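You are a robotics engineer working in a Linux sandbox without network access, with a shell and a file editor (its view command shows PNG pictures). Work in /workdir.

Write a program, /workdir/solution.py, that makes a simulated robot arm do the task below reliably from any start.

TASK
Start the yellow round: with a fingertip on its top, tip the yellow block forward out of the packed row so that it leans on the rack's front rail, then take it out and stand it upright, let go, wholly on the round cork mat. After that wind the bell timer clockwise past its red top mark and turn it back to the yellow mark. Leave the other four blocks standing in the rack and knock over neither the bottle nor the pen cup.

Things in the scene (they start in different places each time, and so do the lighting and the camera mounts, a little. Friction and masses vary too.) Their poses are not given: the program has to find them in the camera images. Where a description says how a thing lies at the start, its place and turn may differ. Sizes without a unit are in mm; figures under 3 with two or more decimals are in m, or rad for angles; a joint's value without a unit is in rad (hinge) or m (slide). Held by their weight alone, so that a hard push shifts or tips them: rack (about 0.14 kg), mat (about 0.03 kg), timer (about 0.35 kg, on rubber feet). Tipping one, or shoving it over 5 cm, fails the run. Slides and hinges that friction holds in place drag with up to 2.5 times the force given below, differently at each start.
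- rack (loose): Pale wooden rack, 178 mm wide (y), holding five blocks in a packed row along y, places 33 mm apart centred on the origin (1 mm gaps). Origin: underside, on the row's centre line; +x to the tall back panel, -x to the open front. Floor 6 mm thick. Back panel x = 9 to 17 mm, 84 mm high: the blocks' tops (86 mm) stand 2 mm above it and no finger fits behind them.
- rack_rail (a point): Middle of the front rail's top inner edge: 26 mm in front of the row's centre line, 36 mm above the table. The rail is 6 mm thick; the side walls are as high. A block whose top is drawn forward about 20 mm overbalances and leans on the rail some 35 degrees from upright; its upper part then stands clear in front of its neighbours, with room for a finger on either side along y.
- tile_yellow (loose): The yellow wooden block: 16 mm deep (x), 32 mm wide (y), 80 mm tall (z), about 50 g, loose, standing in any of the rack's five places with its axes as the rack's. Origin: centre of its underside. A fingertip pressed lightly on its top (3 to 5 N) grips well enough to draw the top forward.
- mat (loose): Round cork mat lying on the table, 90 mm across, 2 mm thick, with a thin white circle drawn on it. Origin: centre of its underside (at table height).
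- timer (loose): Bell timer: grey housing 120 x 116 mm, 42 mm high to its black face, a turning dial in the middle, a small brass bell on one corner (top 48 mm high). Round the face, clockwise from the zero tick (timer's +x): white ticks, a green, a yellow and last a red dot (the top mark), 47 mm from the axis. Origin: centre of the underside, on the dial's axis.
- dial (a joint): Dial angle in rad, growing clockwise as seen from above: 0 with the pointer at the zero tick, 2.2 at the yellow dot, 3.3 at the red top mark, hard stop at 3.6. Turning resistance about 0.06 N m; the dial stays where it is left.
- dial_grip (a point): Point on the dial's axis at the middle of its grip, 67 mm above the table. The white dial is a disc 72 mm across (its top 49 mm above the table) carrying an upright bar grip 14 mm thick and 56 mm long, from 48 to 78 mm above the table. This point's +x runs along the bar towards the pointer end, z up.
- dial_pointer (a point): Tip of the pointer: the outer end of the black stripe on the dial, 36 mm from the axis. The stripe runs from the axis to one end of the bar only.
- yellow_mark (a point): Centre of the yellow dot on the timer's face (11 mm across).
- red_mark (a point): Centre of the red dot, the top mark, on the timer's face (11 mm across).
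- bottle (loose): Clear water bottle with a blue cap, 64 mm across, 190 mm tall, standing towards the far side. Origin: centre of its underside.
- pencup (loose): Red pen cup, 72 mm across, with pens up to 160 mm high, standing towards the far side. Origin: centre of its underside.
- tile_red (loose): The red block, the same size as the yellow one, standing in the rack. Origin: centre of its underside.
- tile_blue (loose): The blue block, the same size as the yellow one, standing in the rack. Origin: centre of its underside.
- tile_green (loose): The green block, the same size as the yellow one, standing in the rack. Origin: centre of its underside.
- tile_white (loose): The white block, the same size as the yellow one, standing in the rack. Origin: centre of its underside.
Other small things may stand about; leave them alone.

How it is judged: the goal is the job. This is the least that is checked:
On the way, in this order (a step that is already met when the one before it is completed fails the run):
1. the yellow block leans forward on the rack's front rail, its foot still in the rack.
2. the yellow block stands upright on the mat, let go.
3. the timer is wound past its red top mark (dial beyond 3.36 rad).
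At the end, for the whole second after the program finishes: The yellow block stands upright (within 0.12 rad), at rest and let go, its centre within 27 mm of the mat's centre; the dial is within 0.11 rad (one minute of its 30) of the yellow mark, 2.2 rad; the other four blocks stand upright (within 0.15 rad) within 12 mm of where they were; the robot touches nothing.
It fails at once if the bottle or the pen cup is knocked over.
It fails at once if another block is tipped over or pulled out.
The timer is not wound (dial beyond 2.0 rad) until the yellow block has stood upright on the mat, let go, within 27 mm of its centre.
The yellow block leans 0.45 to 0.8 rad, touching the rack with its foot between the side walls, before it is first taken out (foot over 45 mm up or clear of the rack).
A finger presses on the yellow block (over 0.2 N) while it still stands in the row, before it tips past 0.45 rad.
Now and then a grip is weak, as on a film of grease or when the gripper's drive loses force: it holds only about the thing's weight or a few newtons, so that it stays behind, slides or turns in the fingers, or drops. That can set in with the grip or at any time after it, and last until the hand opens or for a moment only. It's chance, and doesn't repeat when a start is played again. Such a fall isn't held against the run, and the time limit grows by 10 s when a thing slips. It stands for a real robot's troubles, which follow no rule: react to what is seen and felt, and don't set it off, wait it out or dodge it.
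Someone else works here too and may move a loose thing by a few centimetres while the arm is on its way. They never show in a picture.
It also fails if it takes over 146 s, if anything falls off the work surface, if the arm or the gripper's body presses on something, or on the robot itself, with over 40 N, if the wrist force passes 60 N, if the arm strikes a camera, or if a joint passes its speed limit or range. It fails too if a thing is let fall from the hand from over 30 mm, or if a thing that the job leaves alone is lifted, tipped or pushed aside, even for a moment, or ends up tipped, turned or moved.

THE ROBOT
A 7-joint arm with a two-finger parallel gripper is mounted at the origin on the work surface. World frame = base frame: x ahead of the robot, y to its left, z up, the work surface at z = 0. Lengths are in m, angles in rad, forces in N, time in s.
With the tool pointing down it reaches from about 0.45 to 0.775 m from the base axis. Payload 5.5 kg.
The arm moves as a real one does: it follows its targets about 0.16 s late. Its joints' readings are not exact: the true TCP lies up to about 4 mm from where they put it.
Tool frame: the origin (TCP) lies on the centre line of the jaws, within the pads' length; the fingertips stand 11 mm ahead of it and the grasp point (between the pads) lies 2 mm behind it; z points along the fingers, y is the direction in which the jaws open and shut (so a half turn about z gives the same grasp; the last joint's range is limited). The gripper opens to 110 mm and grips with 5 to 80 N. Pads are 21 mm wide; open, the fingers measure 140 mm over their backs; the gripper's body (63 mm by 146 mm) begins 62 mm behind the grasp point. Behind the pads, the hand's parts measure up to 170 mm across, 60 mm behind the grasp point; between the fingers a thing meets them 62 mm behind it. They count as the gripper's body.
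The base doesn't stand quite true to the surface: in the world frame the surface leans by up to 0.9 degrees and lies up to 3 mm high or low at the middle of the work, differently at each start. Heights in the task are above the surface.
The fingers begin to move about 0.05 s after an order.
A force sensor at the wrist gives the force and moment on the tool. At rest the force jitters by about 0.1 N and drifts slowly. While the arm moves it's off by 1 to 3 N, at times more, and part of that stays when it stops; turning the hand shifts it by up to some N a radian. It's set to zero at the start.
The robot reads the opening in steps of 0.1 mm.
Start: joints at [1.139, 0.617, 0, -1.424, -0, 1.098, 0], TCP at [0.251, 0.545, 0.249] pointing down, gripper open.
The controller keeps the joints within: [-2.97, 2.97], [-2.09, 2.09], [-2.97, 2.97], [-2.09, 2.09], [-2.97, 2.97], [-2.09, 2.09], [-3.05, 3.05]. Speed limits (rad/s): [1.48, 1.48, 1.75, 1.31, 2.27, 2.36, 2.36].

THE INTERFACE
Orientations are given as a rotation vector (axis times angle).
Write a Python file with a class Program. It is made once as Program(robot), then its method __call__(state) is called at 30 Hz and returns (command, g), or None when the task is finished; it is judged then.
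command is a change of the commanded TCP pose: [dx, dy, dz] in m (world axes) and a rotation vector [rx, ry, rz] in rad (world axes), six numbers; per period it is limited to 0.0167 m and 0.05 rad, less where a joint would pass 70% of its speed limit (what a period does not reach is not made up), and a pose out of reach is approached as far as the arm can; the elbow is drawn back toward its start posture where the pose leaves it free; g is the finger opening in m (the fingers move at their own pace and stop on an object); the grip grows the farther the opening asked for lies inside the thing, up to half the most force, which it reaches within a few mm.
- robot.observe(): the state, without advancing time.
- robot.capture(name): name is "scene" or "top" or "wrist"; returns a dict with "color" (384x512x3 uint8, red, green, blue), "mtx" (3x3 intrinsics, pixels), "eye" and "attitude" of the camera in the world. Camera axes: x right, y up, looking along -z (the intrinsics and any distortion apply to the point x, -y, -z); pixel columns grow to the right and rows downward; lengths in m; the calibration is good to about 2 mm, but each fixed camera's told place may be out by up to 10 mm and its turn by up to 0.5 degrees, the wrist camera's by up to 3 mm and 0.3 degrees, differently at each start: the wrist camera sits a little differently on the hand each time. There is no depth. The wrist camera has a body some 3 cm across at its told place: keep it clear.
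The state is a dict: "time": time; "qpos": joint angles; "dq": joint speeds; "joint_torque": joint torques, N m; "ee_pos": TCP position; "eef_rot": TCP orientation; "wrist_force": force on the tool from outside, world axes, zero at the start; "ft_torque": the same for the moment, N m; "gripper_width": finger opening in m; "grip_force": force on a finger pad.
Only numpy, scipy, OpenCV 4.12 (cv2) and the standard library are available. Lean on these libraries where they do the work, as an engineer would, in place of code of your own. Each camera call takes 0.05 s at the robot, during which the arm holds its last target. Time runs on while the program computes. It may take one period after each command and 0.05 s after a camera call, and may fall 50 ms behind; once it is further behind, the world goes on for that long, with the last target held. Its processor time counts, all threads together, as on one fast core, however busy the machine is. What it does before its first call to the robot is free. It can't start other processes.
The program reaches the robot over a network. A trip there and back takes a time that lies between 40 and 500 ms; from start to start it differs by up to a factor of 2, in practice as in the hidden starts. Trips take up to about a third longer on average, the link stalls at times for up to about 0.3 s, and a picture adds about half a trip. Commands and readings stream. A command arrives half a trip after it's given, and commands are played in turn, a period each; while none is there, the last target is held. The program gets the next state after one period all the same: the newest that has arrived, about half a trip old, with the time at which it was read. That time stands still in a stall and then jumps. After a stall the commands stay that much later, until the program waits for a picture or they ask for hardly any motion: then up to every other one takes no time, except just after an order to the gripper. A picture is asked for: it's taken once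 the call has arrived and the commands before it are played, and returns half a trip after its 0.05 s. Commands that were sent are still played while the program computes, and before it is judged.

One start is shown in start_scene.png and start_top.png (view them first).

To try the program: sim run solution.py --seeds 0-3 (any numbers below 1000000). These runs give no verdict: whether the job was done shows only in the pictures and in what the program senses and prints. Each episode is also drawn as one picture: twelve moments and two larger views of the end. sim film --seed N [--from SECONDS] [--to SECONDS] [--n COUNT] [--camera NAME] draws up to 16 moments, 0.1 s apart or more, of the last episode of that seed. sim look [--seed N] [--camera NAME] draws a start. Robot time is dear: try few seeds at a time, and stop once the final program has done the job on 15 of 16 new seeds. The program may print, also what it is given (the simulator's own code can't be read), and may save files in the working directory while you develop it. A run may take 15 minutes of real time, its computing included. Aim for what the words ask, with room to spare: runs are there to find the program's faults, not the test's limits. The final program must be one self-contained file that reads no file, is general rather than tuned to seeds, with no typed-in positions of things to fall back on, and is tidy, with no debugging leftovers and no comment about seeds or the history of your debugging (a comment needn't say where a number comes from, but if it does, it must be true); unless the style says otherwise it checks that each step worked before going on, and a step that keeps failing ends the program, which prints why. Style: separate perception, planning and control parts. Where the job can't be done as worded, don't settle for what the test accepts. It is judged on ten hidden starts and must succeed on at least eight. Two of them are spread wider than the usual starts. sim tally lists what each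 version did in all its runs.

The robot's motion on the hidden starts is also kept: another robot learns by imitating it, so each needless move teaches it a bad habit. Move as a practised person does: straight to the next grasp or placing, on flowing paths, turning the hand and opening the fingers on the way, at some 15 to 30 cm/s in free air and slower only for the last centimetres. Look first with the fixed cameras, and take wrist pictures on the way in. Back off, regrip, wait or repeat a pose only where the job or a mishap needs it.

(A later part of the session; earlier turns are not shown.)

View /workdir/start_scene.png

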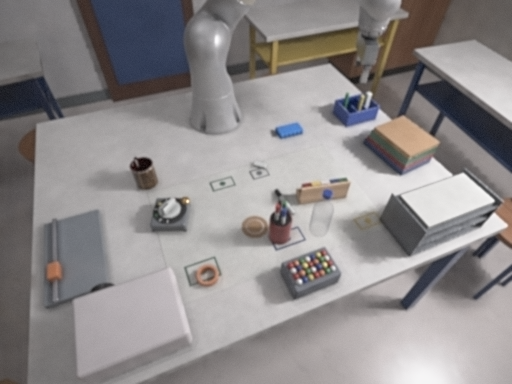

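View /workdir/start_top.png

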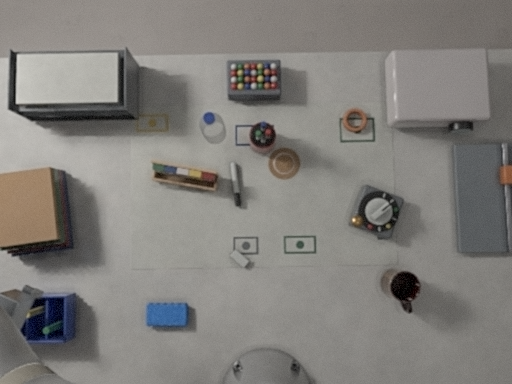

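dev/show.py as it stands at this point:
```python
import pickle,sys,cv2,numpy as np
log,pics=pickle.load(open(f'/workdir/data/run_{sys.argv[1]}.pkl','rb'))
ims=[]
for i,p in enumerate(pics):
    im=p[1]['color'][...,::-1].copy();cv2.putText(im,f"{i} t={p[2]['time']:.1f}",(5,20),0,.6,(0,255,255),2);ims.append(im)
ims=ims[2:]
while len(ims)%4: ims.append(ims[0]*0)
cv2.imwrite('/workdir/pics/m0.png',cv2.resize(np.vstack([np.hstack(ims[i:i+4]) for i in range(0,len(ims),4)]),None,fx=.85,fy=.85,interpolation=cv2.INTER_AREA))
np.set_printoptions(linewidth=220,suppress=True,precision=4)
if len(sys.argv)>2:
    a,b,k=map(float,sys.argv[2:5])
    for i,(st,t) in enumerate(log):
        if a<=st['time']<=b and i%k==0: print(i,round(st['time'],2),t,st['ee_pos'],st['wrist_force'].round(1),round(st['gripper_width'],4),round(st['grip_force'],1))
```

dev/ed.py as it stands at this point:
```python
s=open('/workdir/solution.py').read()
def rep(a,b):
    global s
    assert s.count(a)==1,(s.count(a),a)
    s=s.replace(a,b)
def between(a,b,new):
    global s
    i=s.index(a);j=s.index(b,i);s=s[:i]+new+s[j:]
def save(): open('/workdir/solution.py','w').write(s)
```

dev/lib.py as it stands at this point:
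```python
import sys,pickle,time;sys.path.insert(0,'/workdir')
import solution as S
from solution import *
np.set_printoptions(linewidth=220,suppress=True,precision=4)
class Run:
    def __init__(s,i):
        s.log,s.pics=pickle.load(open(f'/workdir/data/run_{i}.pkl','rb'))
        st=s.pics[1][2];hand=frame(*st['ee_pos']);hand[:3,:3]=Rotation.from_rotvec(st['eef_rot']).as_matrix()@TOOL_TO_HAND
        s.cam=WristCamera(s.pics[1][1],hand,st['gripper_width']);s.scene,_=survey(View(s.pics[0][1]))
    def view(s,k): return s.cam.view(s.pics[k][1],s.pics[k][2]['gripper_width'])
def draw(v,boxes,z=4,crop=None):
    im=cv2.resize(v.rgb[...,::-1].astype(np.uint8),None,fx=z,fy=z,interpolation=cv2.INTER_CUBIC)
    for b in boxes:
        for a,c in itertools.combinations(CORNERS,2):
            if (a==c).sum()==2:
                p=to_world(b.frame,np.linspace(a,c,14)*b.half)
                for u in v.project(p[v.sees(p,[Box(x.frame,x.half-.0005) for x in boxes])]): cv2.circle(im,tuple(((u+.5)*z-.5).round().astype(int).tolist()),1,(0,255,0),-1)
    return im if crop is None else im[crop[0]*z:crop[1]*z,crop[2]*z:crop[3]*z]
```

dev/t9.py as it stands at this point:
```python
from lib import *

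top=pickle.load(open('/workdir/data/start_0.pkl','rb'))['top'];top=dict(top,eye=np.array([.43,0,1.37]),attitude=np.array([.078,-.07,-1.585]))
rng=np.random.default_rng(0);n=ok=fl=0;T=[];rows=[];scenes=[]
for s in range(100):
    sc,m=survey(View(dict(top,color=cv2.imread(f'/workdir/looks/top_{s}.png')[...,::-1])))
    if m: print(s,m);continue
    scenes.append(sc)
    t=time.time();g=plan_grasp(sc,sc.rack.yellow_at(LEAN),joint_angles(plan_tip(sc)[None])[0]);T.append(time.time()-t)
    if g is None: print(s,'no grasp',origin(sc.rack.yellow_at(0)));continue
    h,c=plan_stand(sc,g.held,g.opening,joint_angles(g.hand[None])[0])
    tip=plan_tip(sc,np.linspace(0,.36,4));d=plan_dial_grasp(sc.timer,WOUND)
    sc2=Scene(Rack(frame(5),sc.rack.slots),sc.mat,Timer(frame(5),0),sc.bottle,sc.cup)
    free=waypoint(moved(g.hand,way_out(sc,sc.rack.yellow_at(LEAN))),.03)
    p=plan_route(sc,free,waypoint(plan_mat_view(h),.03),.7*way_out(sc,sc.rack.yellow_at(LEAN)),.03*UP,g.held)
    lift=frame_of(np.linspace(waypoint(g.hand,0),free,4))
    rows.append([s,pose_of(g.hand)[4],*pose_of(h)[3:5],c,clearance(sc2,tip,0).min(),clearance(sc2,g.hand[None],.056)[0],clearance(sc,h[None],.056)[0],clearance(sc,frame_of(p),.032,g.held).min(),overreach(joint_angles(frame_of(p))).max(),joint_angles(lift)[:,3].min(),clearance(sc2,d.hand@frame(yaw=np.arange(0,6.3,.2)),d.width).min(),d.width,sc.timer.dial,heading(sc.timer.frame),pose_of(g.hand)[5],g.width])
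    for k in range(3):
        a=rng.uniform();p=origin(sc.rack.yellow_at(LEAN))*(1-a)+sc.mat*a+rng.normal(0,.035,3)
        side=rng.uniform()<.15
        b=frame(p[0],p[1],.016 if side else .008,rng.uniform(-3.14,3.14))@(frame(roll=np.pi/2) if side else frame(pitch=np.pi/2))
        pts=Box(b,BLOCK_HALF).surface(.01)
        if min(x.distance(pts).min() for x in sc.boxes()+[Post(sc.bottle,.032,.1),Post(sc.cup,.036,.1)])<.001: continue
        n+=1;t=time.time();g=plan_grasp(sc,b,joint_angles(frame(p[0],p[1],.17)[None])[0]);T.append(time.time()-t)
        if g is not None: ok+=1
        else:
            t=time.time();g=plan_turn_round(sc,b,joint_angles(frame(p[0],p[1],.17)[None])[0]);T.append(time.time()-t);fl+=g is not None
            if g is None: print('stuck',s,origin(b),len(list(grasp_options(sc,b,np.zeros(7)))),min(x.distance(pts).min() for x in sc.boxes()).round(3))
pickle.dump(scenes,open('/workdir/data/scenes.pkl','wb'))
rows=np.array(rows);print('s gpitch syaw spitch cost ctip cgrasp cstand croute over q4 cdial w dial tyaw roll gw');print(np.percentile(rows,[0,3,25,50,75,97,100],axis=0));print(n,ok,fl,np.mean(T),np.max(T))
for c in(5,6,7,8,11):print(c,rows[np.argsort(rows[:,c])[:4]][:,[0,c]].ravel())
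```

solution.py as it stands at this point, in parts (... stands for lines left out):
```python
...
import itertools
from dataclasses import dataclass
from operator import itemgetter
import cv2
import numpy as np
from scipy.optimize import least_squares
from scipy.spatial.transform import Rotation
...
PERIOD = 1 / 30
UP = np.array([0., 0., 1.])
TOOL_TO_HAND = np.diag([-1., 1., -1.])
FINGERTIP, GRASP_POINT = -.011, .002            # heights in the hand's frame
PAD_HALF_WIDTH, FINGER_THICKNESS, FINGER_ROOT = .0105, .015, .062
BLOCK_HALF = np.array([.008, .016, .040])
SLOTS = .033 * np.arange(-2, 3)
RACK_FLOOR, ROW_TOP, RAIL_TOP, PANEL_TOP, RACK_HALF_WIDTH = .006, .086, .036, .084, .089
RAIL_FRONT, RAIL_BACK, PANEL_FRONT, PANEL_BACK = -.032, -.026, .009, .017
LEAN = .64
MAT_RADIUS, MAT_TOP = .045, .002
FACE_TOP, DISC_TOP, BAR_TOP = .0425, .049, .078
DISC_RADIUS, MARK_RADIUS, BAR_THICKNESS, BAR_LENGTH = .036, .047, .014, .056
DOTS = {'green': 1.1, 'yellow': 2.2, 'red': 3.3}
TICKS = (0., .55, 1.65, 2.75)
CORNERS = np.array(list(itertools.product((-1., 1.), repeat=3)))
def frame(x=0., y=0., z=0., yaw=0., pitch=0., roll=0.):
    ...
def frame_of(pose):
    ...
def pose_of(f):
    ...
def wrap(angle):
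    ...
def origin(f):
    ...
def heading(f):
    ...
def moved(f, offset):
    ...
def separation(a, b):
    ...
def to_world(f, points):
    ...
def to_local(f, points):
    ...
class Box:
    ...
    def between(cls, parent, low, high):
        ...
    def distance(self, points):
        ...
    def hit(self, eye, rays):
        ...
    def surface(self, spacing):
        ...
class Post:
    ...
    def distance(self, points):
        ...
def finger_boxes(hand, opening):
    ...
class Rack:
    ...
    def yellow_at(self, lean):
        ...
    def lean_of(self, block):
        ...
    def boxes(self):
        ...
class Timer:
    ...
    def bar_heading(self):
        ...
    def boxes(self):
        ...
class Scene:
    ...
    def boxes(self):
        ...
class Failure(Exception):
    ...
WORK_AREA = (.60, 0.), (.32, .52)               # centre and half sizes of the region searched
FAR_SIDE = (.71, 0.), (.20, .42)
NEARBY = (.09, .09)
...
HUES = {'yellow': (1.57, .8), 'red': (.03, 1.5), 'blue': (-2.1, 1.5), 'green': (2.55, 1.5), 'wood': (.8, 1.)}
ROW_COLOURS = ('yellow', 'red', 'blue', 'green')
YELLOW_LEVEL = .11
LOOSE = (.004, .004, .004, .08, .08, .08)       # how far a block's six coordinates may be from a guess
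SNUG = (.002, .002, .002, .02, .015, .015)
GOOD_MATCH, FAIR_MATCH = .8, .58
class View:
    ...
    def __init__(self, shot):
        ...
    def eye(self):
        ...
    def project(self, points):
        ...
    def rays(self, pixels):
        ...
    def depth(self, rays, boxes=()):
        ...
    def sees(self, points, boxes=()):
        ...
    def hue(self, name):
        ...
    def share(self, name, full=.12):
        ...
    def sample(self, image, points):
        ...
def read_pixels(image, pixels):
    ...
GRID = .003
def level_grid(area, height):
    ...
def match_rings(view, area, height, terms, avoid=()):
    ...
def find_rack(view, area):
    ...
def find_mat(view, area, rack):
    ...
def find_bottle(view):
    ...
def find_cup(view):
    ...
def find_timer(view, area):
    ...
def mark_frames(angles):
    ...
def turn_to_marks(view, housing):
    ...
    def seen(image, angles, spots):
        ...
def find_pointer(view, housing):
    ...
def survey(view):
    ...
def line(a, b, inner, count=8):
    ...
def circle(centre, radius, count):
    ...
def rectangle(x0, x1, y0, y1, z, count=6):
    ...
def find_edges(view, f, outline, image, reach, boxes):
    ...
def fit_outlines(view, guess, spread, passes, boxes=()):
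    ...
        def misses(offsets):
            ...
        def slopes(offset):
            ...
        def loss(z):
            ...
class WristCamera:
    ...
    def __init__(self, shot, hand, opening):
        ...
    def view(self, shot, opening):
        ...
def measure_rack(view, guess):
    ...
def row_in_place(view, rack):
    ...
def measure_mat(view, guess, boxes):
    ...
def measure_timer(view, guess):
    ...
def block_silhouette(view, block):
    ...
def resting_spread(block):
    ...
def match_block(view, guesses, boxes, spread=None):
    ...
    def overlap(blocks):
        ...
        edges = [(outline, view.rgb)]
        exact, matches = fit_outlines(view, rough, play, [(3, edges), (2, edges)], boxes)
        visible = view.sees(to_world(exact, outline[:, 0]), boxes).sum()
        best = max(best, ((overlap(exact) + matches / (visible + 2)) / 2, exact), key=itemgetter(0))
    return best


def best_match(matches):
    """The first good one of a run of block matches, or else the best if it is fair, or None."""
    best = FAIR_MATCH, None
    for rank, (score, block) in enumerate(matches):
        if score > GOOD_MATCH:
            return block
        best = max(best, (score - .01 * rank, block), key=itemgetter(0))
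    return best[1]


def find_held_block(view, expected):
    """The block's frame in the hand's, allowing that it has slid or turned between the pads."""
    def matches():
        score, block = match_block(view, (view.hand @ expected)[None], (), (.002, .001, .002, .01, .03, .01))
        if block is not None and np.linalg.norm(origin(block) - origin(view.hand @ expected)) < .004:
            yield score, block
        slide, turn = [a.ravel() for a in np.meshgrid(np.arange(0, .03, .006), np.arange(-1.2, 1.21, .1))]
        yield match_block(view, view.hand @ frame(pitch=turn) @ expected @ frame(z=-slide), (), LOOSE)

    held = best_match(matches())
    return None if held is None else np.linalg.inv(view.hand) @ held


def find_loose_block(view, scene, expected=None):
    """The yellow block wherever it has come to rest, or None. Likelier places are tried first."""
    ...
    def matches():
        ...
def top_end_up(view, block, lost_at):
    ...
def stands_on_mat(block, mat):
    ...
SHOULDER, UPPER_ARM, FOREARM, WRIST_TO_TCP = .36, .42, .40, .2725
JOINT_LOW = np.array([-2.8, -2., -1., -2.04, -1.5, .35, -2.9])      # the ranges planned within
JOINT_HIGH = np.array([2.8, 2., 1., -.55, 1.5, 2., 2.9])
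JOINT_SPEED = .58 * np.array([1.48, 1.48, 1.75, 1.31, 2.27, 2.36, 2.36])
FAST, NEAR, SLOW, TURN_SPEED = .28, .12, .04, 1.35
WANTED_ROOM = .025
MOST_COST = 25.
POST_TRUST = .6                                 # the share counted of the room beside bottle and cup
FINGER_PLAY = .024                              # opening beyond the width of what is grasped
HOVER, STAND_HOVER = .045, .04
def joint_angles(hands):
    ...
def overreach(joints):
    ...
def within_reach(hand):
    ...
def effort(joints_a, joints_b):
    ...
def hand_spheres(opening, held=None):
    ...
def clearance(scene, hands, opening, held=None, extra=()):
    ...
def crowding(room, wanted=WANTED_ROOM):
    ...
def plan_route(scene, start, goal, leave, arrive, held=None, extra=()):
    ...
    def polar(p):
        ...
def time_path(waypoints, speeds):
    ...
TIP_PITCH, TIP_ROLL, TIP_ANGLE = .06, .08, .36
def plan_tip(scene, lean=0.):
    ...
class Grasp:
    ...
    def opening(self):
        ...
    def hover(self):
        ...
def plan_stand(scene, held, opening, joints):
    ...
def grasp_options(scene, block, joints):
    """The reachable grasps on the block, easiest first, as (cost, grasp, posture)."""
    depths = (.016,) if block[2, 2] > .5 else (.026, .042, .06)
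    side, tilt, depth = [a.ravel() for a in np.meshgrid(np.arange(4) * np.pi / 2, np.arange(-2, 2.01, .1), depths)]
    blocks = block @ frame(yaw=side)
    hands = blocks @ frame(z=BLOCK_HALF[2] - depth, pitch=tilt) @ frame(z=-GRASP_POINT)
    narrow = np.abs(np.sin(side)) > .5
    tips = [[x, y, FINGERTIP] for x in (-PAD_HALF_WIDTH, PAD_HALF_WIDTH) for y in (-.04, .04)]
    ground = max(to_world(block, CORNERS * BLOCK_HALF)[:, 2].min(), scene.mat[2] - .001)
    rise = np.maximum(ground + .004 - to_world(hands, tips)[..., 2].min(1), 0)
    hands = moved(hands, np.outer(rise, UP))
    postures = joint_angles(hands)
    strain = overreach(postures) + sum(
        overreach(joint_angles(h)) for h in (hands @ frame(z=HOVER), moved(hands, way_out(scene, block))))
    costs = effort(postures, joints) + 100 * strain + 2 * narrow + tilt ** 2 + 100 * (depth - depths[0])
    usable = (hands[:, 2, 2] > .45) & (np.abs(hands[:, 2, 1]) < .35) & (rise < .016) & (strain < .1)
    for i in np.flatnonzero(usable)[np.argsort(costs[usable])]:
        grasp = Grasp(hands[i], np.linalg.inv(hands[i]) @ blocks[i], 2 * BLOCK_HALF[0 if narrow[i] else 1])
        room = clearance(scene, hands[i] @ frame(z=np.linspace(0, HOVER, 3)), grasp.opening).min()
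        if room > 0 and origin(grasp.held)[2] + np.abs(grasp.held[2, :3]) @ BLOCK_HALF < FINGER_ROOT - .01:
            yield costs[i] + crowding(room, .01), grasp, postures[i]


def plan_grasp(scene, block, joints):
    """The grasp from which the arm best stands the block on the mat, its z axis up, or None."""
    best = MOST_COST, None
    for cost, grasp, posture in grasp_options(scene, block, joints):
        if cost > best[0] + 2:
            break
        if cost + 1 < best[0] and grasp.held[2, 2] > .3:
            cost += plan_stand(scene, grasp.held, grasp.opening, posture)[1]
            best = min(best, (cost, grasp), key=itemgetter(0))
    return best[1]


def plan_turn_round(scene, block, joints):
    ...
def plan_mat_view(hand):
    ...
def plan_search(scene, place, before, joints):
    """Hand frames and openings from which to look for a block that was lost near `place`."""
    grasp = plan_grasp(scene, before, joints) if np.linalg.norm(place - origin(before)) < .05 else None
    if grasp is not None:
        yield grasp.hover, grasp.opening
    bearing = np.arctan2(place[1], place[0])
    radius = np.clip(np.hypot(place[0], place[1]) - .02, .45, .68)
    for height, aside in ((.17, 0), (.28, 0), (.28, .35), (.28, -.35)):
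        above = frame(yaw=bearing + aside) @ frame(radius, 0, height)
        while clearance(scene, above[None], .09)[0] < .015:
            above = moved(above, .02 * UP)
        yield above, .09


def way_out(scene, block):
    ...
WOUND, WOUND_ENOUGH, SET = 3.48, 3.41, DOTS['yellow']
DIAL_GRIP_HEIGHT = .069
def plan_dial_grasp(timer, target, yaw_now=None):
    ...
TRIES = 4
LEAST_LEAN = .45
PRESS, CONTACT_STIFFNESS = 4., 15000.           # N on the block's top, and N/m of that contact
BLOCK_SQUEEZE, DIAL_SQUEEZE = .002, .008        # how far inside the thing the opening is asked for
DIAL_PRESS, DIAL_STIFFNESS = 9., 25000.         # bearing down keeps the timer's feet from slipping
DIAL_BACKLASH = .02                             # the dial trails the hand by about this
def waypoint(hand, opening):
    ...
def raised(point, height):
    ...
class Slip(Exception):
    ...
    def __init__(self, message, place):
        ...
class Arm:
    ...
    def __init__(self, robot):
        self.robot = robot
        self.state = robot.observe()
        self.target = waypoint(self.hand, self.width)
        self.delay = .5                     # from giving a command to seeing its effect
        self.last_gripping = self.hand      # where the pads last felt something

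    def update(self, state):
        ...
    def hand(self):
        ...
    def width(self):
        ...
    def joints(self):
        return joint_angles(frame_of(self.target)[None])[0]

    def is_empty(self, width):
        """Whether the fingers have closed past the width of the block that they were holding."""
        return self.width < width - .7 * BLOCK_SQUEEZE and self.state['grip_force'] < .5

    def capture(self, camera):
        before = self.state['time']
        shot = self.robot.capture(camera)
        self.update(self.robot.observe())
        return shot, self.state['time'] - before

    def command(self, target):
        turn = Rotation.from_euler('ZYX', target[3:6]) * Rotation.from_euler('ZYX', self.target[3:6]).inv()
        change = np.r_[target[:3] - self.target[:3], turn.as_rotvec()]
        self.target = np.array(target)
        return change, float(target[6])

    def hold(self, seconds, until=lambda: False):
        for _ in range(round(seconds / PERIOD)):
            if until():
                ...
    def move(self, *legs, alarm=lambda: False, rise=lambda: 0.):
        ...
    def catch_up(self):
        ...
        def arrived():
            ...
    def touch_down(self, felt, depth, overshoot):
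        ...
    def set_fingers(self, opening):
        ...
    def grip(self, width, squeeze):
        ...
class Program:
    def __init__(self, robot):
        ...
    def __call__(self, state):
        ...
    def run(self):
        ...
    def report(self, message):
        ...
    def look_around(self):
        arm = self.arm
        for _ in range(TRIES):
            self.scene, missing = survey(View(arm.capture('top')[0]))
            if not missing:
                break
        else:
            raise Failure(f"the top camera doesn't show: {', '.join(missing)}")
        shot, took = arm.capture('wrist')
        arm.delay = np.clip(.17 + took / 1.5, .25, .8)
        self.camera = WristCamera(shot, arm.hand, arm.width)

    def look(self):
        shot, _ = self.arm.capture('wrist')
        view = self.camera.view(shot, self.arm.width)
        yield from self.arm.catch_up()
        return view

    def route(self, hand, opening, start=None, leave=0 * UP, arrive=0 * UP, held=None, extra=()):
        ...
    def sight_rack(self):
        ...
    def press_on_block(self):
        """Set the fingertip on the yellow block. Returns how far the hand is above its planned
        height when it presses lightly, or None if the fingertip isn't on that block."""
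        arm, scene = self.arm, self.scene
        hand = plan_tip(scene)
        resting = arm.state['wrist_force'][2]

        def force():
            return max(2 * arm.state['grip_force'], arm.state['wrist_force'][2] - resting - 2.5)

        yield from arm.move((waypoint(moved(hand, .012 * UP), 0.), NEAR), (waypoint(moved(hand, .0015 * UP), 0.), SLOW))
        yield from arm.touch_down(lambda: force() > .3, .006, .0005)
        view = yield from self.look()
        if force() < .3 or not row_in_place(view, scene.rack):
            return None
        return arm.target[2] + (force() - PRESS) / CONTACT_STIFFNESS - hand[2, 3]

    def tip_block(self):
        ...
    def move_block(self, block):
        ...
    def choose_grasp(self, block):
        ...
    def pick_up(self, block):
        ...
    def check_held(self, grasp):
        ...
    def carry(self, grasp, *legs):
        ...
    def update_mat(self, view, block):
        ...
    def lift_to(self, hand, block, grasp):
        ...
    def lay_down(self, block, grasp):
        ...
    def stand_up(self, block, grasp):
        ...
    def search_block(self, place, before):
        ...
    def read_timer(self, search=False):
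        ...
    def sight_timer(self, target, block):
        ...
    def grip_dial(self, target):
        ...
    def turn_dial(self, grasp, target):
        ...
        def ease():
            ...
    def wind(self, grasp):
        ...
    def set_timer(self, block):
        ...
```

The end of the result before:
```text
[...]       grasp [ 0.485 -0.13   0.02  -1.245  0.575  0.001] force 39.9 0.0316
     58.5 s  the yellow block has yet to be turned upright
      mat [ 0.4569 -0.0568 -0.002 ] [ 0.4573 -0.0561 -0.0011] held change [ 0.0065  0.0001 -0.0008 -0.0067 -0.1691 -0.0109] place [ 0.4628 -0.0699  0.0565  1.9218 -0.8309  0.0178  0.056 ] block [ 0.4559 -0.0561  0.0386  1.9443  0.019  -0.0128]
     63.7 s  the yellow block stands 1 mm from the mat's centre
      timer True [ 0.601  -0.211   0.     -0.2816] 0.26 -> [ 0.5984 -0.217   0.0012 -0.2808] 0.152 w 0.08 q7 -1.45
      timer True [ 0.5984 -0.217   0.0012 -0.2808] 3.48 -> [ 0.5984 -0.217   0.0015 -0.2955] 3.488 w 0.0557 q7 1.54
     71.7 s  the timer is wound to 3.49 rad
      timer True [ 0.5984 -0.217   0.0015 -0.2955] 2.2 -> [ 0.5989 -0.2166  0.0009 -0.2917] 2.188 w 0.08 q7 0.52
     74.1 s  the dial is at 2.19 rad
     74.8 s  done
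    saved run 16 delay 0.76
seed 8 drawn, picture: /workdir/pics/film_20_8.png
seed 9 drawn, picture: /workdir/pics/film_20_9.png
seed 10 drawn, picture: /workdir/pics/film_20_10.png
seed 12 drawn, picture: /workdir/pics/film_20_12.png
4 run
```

```bash
cd /workdir/dev; python3 show.py 16 33 42.5 9; sim tally
```

View /workdir/pics/m0.png

View /workdir/pics/film_20_10.png

```text
738 33.17 [ 0.4529 -0.0646  0.1035 -0.7385  0.5607  0.0014  0.03  ] [ 0.4526 -0.0627  0.0727] [ 0.3  0.  -1.5] 0.0316 40.0
747 33.47 [ 0.4531 -0.0651  0.1134 -0.3484  0.4523  0.0012  0.03  ] [ 0.4525 -0.0627  0.0846] [ 0.3  0.2 -0.6] 0.0316 39.9
756 33.77 [ 0.4533 -0.0655  0.1224  0.0418  0.3438  0.0009  0.03  ] [ 0.4523 -0.0636  0.0959] [ 0.7 -0.3 -0.2] 0.0316 40.0
765 34.07 [ 0.4535 -0.066   0.1303  0.432   0.2353  0.0006  0.03  ] [ 0.4525 -0.0645  0.1064] [ 0.5  0.9 -0.9] 0.0316 39.9
774 34.37 [ 0.4537 -0.0665  0.1363  0.8134  0.1293  0.0003  0.03  ] [ 0.4528 -0.0652  0.116 ] [ 0.1  0.6 -0.1] 0.0316 40.0
783 34.67 [ 0.4538 -0.0669  0.1382  1.1291  0.0415  0.0001  0.03  ] [ 0.4532 -0.0659  0.1248] [ 0.1  1.3 -0.2] 0.0316 40.0
792 34.97 [ 0.4539 -0.0671  0.1327  1.2783  0.      0.      0.03  ] [ 0.4536 -0.0664  0.1323] [-0.8  0.2 -0.2] 0.0316 40.0
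801 36.29 [ 0.4547 -0.0672  0.1288  1.343  -0.0497 -0.0042  0.03  ] [ 0.4539 -0.0671  0.1327] [-0.2 -0.1 -0.3] 0.0316 40.0
810 36.59 [ 0.4569 -0.0676  0.1186  1.5124 -0.1801 -0.015   0.03  ] [ 0.4539 -0.0671  0.1327] [-0.2  0.  -0.3] 0.0316 40.0
819 36.89 [ 0.4597 -0.0682  0.105   1.7388 -0.3543 -0.0296  0.03  ] [ 0.4543 -0.067   0.1304] [-0.3  0.6 -0.4] 0.0316 40.0
828 37.19 [ 0.4621 -0.0686  0.094   1.9234 -0.4963 -0.0415  0.03  ] [ 0.4559 -0.0674  0.1213] [-0.2  0.3 -0.1] 0.0316 40.0
837 38.3 [ 0.4624 -0.0694  0.0799  1.9296 -0.4685 -0.0433  0.03  ] [ 0.4621 -0.0687  0.0939] [-0.2 -0.  -0.2] 0.0316 40.0
846 38.6 [ 0.4626 -0.07    0.0585  1.9344 -0.4449 -0.0447  0.03  ] [ 0.4621 -0.0686  0.0939] [-0.2 -0.  -0.4] 0.0316 40.0
855 38.91 [ 0.4626 -0.07    0.0553  1.9344 -0.4449 -0.0447  0.03  ] [ 0.4623 -0.0691  0.0858] [-0.3 -0.6 -0. ] 0.0316 40.0
864 39.19 [ 0.4626 -0.07    0.0549  1.9344 -0.4449 -0.0447  0.03  ] [ 0.4626 -0.0698  0.0635] [-0.4 -0.1 -0.4] 0.0316 40.0
873 39.51 [ 0.4626 -0.07    0.0546  1.9344 -0.4449 -0.0447  0.03  ] [ 0.4626 -0.07    0.0558] [-0.1  0.1 -0.4] 0.0316 40.0
882 39.81 [ 0.4626 -0.07    0.0542  1.9344 -0.4449 -0.0447  0.03  ] [ 0.4626 -0.07    0.0551] [-0.2 -0.  -0.4] 0.0316 40.0
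891 40.1 [ 0.4626 -0.07    0.0538  1.9344 -0.4449 -0.0447  0.03  ] [ 0.4626 -0.07    0.0547] [-0.2 -0.1 -0.4] 0.0316 40.0
900 40.39 [ 0.4626 -0.07    0.0536  1.9344 -0.4449 -0.0447  0.056 ] [ 0.4626 -0.07    0.0543] [-0.2 -0.  -0.6] 0.0316 40.0
909 41.5 [ 0.4631 -0.0718  0.0575  1.9344 -0.4449 -0.0447  0.056 ] [ 0.4626 -0.07    0.0536] [-0.  -0.   0.4] 0.056 0.0
918 41.81 [ 0.4668 -0.0855  0.0871  1.9344 -0.4449 -0.0447  0.056 ] [ 0.4626 -0.07    0.0536] [-0.2  0.   0.3] 0.056 0.0
927 42.1 [ 0.4676 -0.0888  0.0943  1.9309 -0.4437 -0.0447  0.056 ] [ 0.4627 -0.0707  0.0551] [ 0.   0.6 -0.8] 0.056 0.0
936 42.41 [ 0.4651 -0.0891  0.0942  1.6576 -0.3505 -0.0416  0.056 ] [ 0.4658 -0.0816  0.0784] [-0.4 -0.1  0.7] 0.056 0.0
version 1, dev/cap.py: 2 runs, on seeds 0-1; peak wrist force 0 N, highest fall 0 mm, largest shift of a thing to be left alone 0 mm
version 2, dev/ex0.py: 1 runs, on seeds 0; peak wrist force 59 N, highest fall 0 mm, largest shift of a thing to be left alone 0 mm
version 3, dev/rec.py: 1 runs, on seeds 0; peak wrist force 10 N, highest fall 0 mm, largest shift of a thing to be left alone 0 mm
version 4, dev/rec.py: 4 runs, on seeds 1-4; peak wrist force 25 N, highest fall 20 mm, largest shift of a thing to be left alone 0 mm
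version 5, dev/rec.py: 4 runs, on seeds 1,5-7; peak wrist force 21 N, highest fall 0 mm, largest shift of a thing to be left alone 0 mm
version 6, dev/rec.py: 4 runs, on seeds 8-11; peak wrist force 14 N, highest fall 106 mm, largest shift of a thing to be left alone 4 mm
version 7, dev/rec.py: 4 runs, on seeds 8-10,12; peak wrist force 16 N, highest fall 102 mm, largest shift of a thing to be left alone 0 mm
The program as it stands hasn't run.
```

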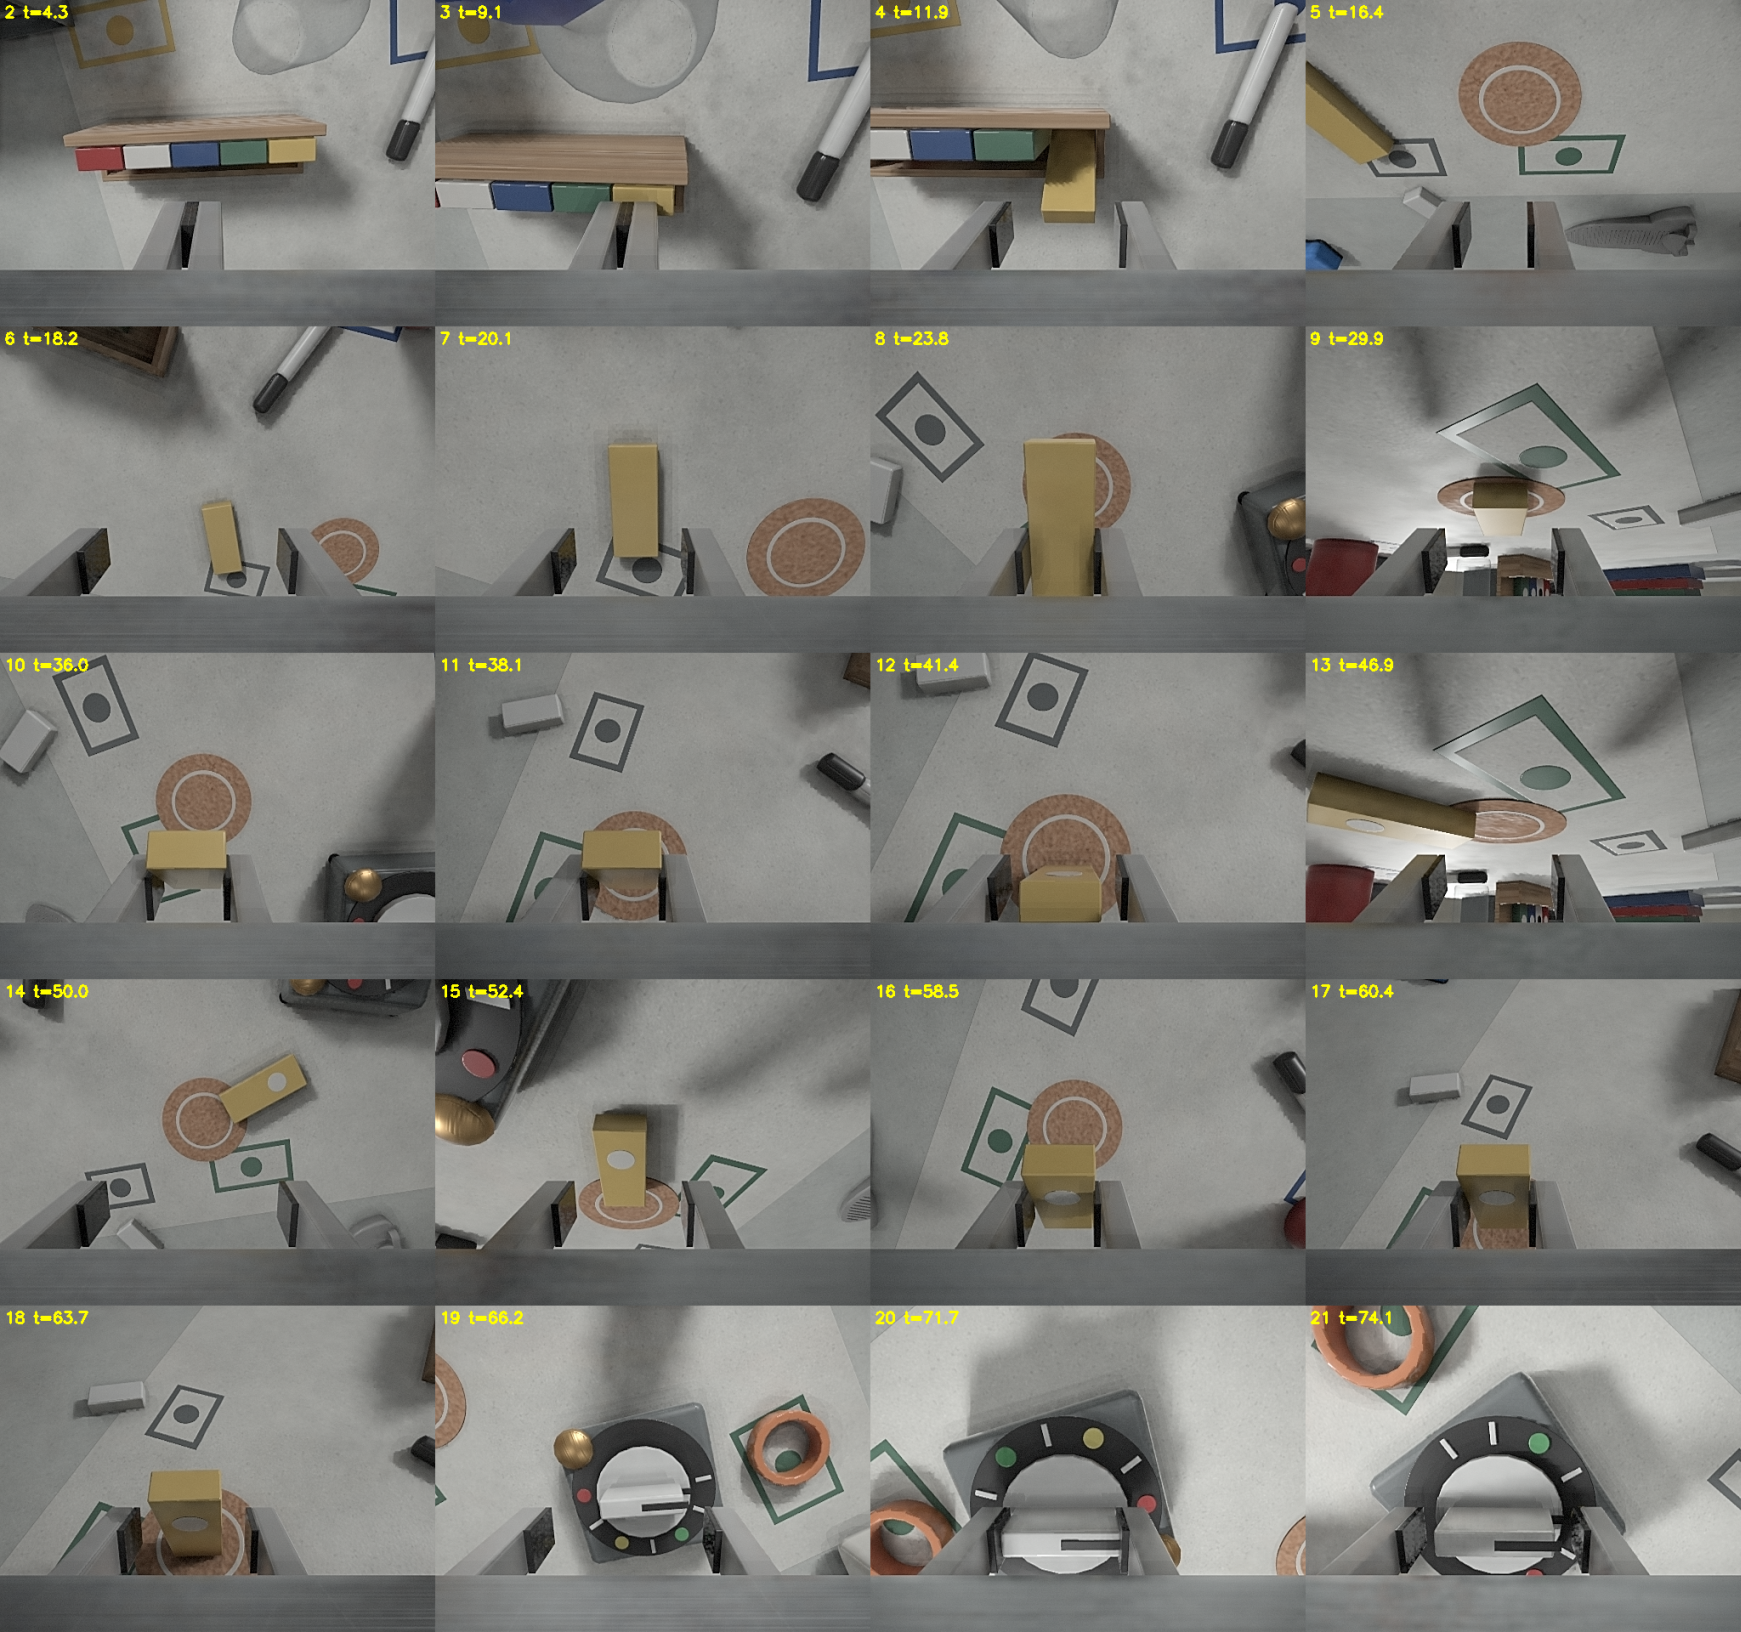

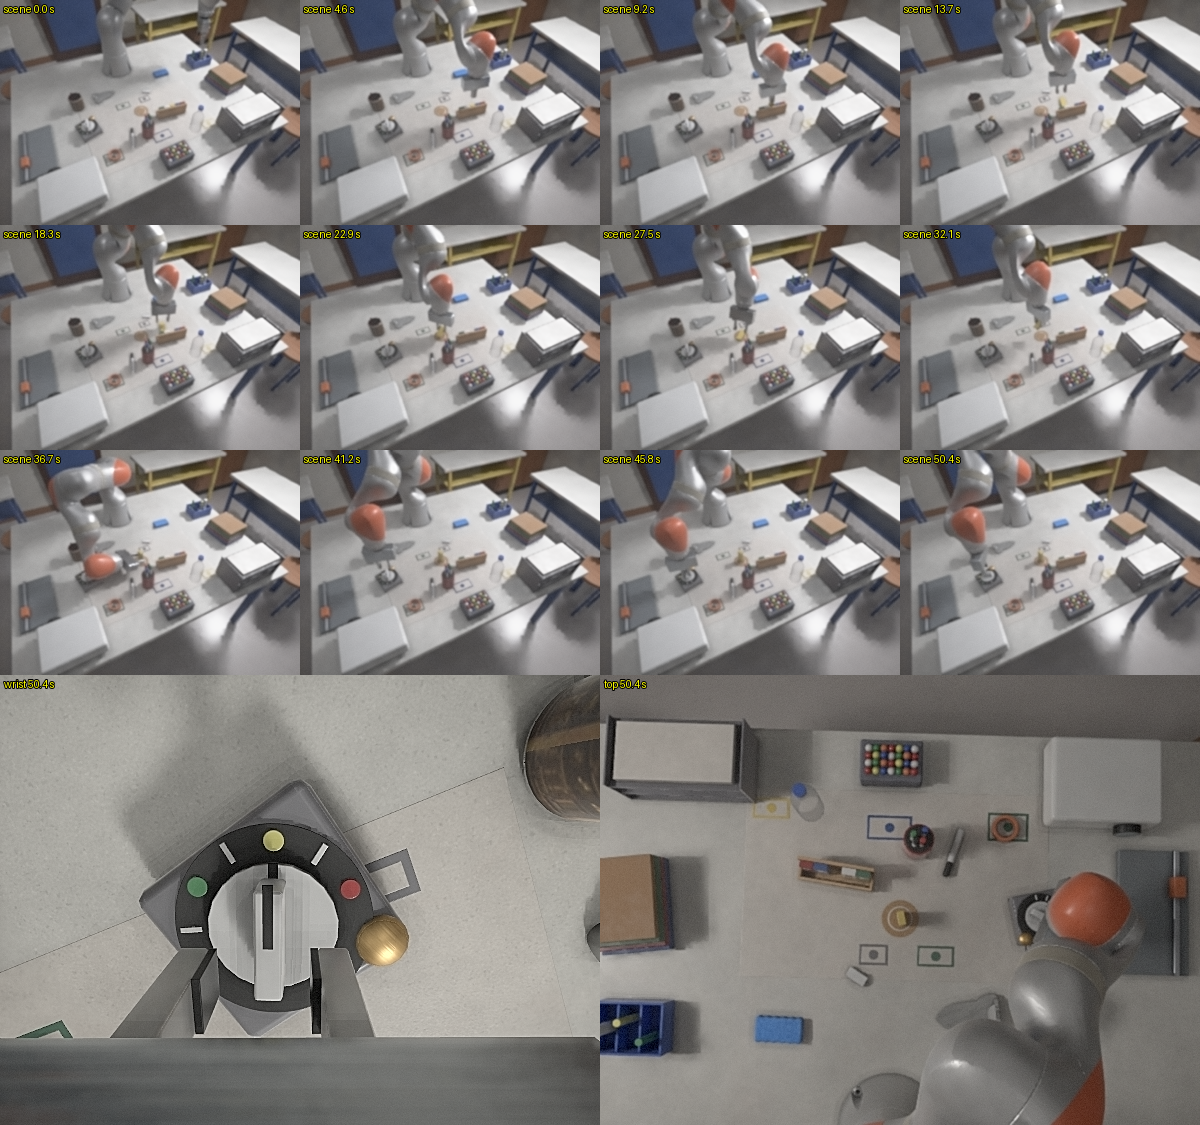

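```bash
cd /workdir/dev; python3 - <<'E'
from ed import *
rep("grasp.held[2, 2] > .3:","grasp.held[2, 2] > .5:")
rep("""    costs = effort(postures, joints) + 100 * strain + 2 * narrow + tilt ** 2 + 100 * (depth - depths[0])
""","""    end_on = tilt < -.05        # the camera would see too little of the block to tell its tilt
    costs = effort(postures, joints) + 100 * strain + 2 * narrow + 3 * end_on + tilt ** 2 + 100 * (depth - depths[0])
""")
rep('''def best_match(matches):
    """The first good one of a run of block matches, or else the best if it is fair, or None."""''','''def best_match(matches, handicap=.01):
    """The first good one of a run of block matches, or else the best if it is fair, or None.

    Later matches are less likely, and each loses the handicap against the one before."""''')
between("    best = FAIR_MATCH, None\n","def find_held_block",'''    fair = []
    for score, block in matches:
        if score > GOOD_MATCH and not fair:
            return block
        if score > FAIR_MATCH:
            fair.append((score - handicap * len(fair), block))
    return max(fair, key=itemgetter(0))[1] if fair else None


''')
rep("held = best_match(matches())","held = best_match(matches(), .1)")
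rep("""    grasp = plan_grasp(scene, before, joints) if np.linalg.norm(place - origin(before)) < .05 else None
""","""    left_in_rack = scene.rack.lean_of(before) is not None and np.linalg.norm(place - origin(before)) < .05
    grasp = plan_grasp(scene, before, joints) if left_in_rack else None
""")
rep("moved(hand, .0015 * UP), 0.), SLOW","moved(hand, .0013 * UP), 0.), SLOW")
rep("force() > .3, .006, .0005)","force() > .3, .006, .00065)")
between("    def capture(self, camera):","    def command(",'''    def capture(self, camera):
        """Take a picture, and learn the link's delay from how long that takes."""
        before = self.state['time']
        shot = self.robot.capture(camera)
        self.update(self.robot.observe())
        self.picture_times.append(self.state['time'] - before)
        self.delay = np.clip(.17 + np.median(self.picture_times[:2]) / 1.5, .25, .9)
        return shot

''')
rep("        self.last_gripping = self.hand      # where","        self.picture_times = []\n        self.last_gripping = self.hand      # where")
rep("arm.capture('top')[0]","arm.capture('top')")
rep("""        shot, took = arm.capture('wrist')
        arm.delay = np.clip(.17 + took / 1.5, .25, .8)
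        self.camera = WristCamera(shot, arm.hand, arm.width)""","""        self.camera = WristCamera(arm.capture('wrist'), arm.hand, arm.width)""")
rep("""        shot, _ = self.arm.capture('wrist')
        view = self.camera.view(shot, self.arm.width)""","""        view = self.camera.view(self.arm.capture('wrist'), self.arm.width)""")
save()
E
cd ..; for s in $(seq 1000 1199); do p=$(sim look --seed $s --camera top | awk '{print $2}'); mv $p looks/top_$s.png; done; for s in $(seq 1000 1099); do p=$(sim look --seed $s --camera wrist | awk '{print $2}'); mv $p looks/wrist_$s.png; done; cd dev; cat > t11.py <<'E'
from lib import *
import glob
d=pickle.load(open('/workdir/data/start_0.pkl','rb'));top=dict(d['top'],eye=np.array([.43,0,1.37]),attitude=np.array([.078,-.07,-1.585]))
mr=S.match_rings;rec=[]
def spy(view,area,h,terms,avoid=()):
    c,s=mr(view,area,h,terms,avoid);c2,s2=mr(view,area,h,terms,[*avoid,Box(frame(*c[:2],h),np.array([.02,.02,.1]))]);rec.append((s,s2));return c,s
S.match_rings=spy
rows=[];ims=[];names=[]
for f in sorted(glob.glob('/workdir/looks/top_*.png')):
    rec.clear();im=cv2.imread(f);v=View(dict(top,color=im[...,::-1]));sc,m=survey(v)
    if m: print(f,m);continue
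    rows.append([*np.ravel(rec),heading(sc.rack.frame),sc.timer.dial,heading(sc.timer.frame),np.hypot(*origin(sc.rack.yellow_at(0))[:2])]);names.append(f)
    P=lambda p:tuple(v.project(p).round().astype(int).tolist())
    for p in [sc.mat,origin(sc.timer.frame)+.045*UP,sc.bottle+.185*UP,sc.cup+.1*UP,origin(sc.rack.yellow_at(0))+.04*UP]: cv2.drawMarker(im,P(p),(0,255,0),0,6)
    cv2.line(im,*[P(p) for p in to_world(sc.rack.frame,[[-.045,y,.036] for y in(-.089,.089)])],(0,255,0));ims.append(im[60:320,90:450])
rows=np.array(rows);print(np.percentile(rows,[0,1,50,99,100],axis=0))
w=[]
for i in(0,2,4,6): o=np.argsort(rows[:,i]-rows[:,i+1])[:4];w+=list(o);print((rows[:,i]-rows[:,i+1])[o])
w+=[rows[:,8].argmin(),rows[:,8].argmax(),rows[:,9].argmin(),rows[:,9].argmax()]
cv2.imwrite('/workdir/pics/m0.png',np.vstack([np.hstack([ims[j] for j in w[i*4:i*4+4]]) for i in range(5)]))
st=d['st'];hand=frame(*st['ee_pos']);hand[:3,:3]=Rotation.from_rotvec(st['eef_rot']).as_matrix()@TOOL_TO_HAND
fo=S.fit_outlines;res=[]
def spy2(*a): r=fo(*a);res.append(np.r_[r[1],pose_of(np.linalg.inv(a[1])@r[0])[:3]*1e3]);return r
S.fit_outlines=spy2
for f in glob.glob('/workdir/looks/wrist_*.png'): WristCamera(dict(d['wrist'],color=cv2.imread(f)[...,::-1]),hand,st['gripper_width'])
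print(np.percentile(res,[0,5,50,95,100],axis=0))
E
python3 t11.py
```

View /workdir/pics/m0.png

```text
[[ 0.4715  0.222   0.5437  0.2217  0.4273  0.1019  0.4297  0.3408 -0.28    0.06   -0.9616  0.4462]
 [ 0.6179  0.272   0.5749  0.2523  0.4732  0.141   0.6146  0.3623 -0.24    0.06   -0.922   0.4664]
 [ 0.7976  0.3992  0.7999  0.3384  0.7353  0.3119  0.9496  0.5069 -0.04    0.48   -0.0516  0.6299]
 [ 0.8615  0.5168  0.9004  0.4623  0.8306  0.5013  1.1403  0.6972  0.2404  0.86    0.6986  0.7279]
 [ 0.8676  0.5358  0.9141  0.4953  0.8605  0.5367  1.2212  0.8358  0.32    0.92    0.8184  0.7423]]
[0.1996 0.2047 0.255  0.2628]
[0.2167 0.2171 0.2234 0.2296]
[0.1034 0.151  0.1734 0.1768]
[0.0389 0.1017 0.1294 0.1449]
[[38.     -2.3806 -3.0336 -2.9891]
 [42.     -1.9862 -2.3943 -2.5926]
 [42.     -0.2827 -0.3376 -0.342 ]
 [42.      2.0556  1.9967  1.4228]
 [42.      2.3692  3.0249  1.9335]]
```

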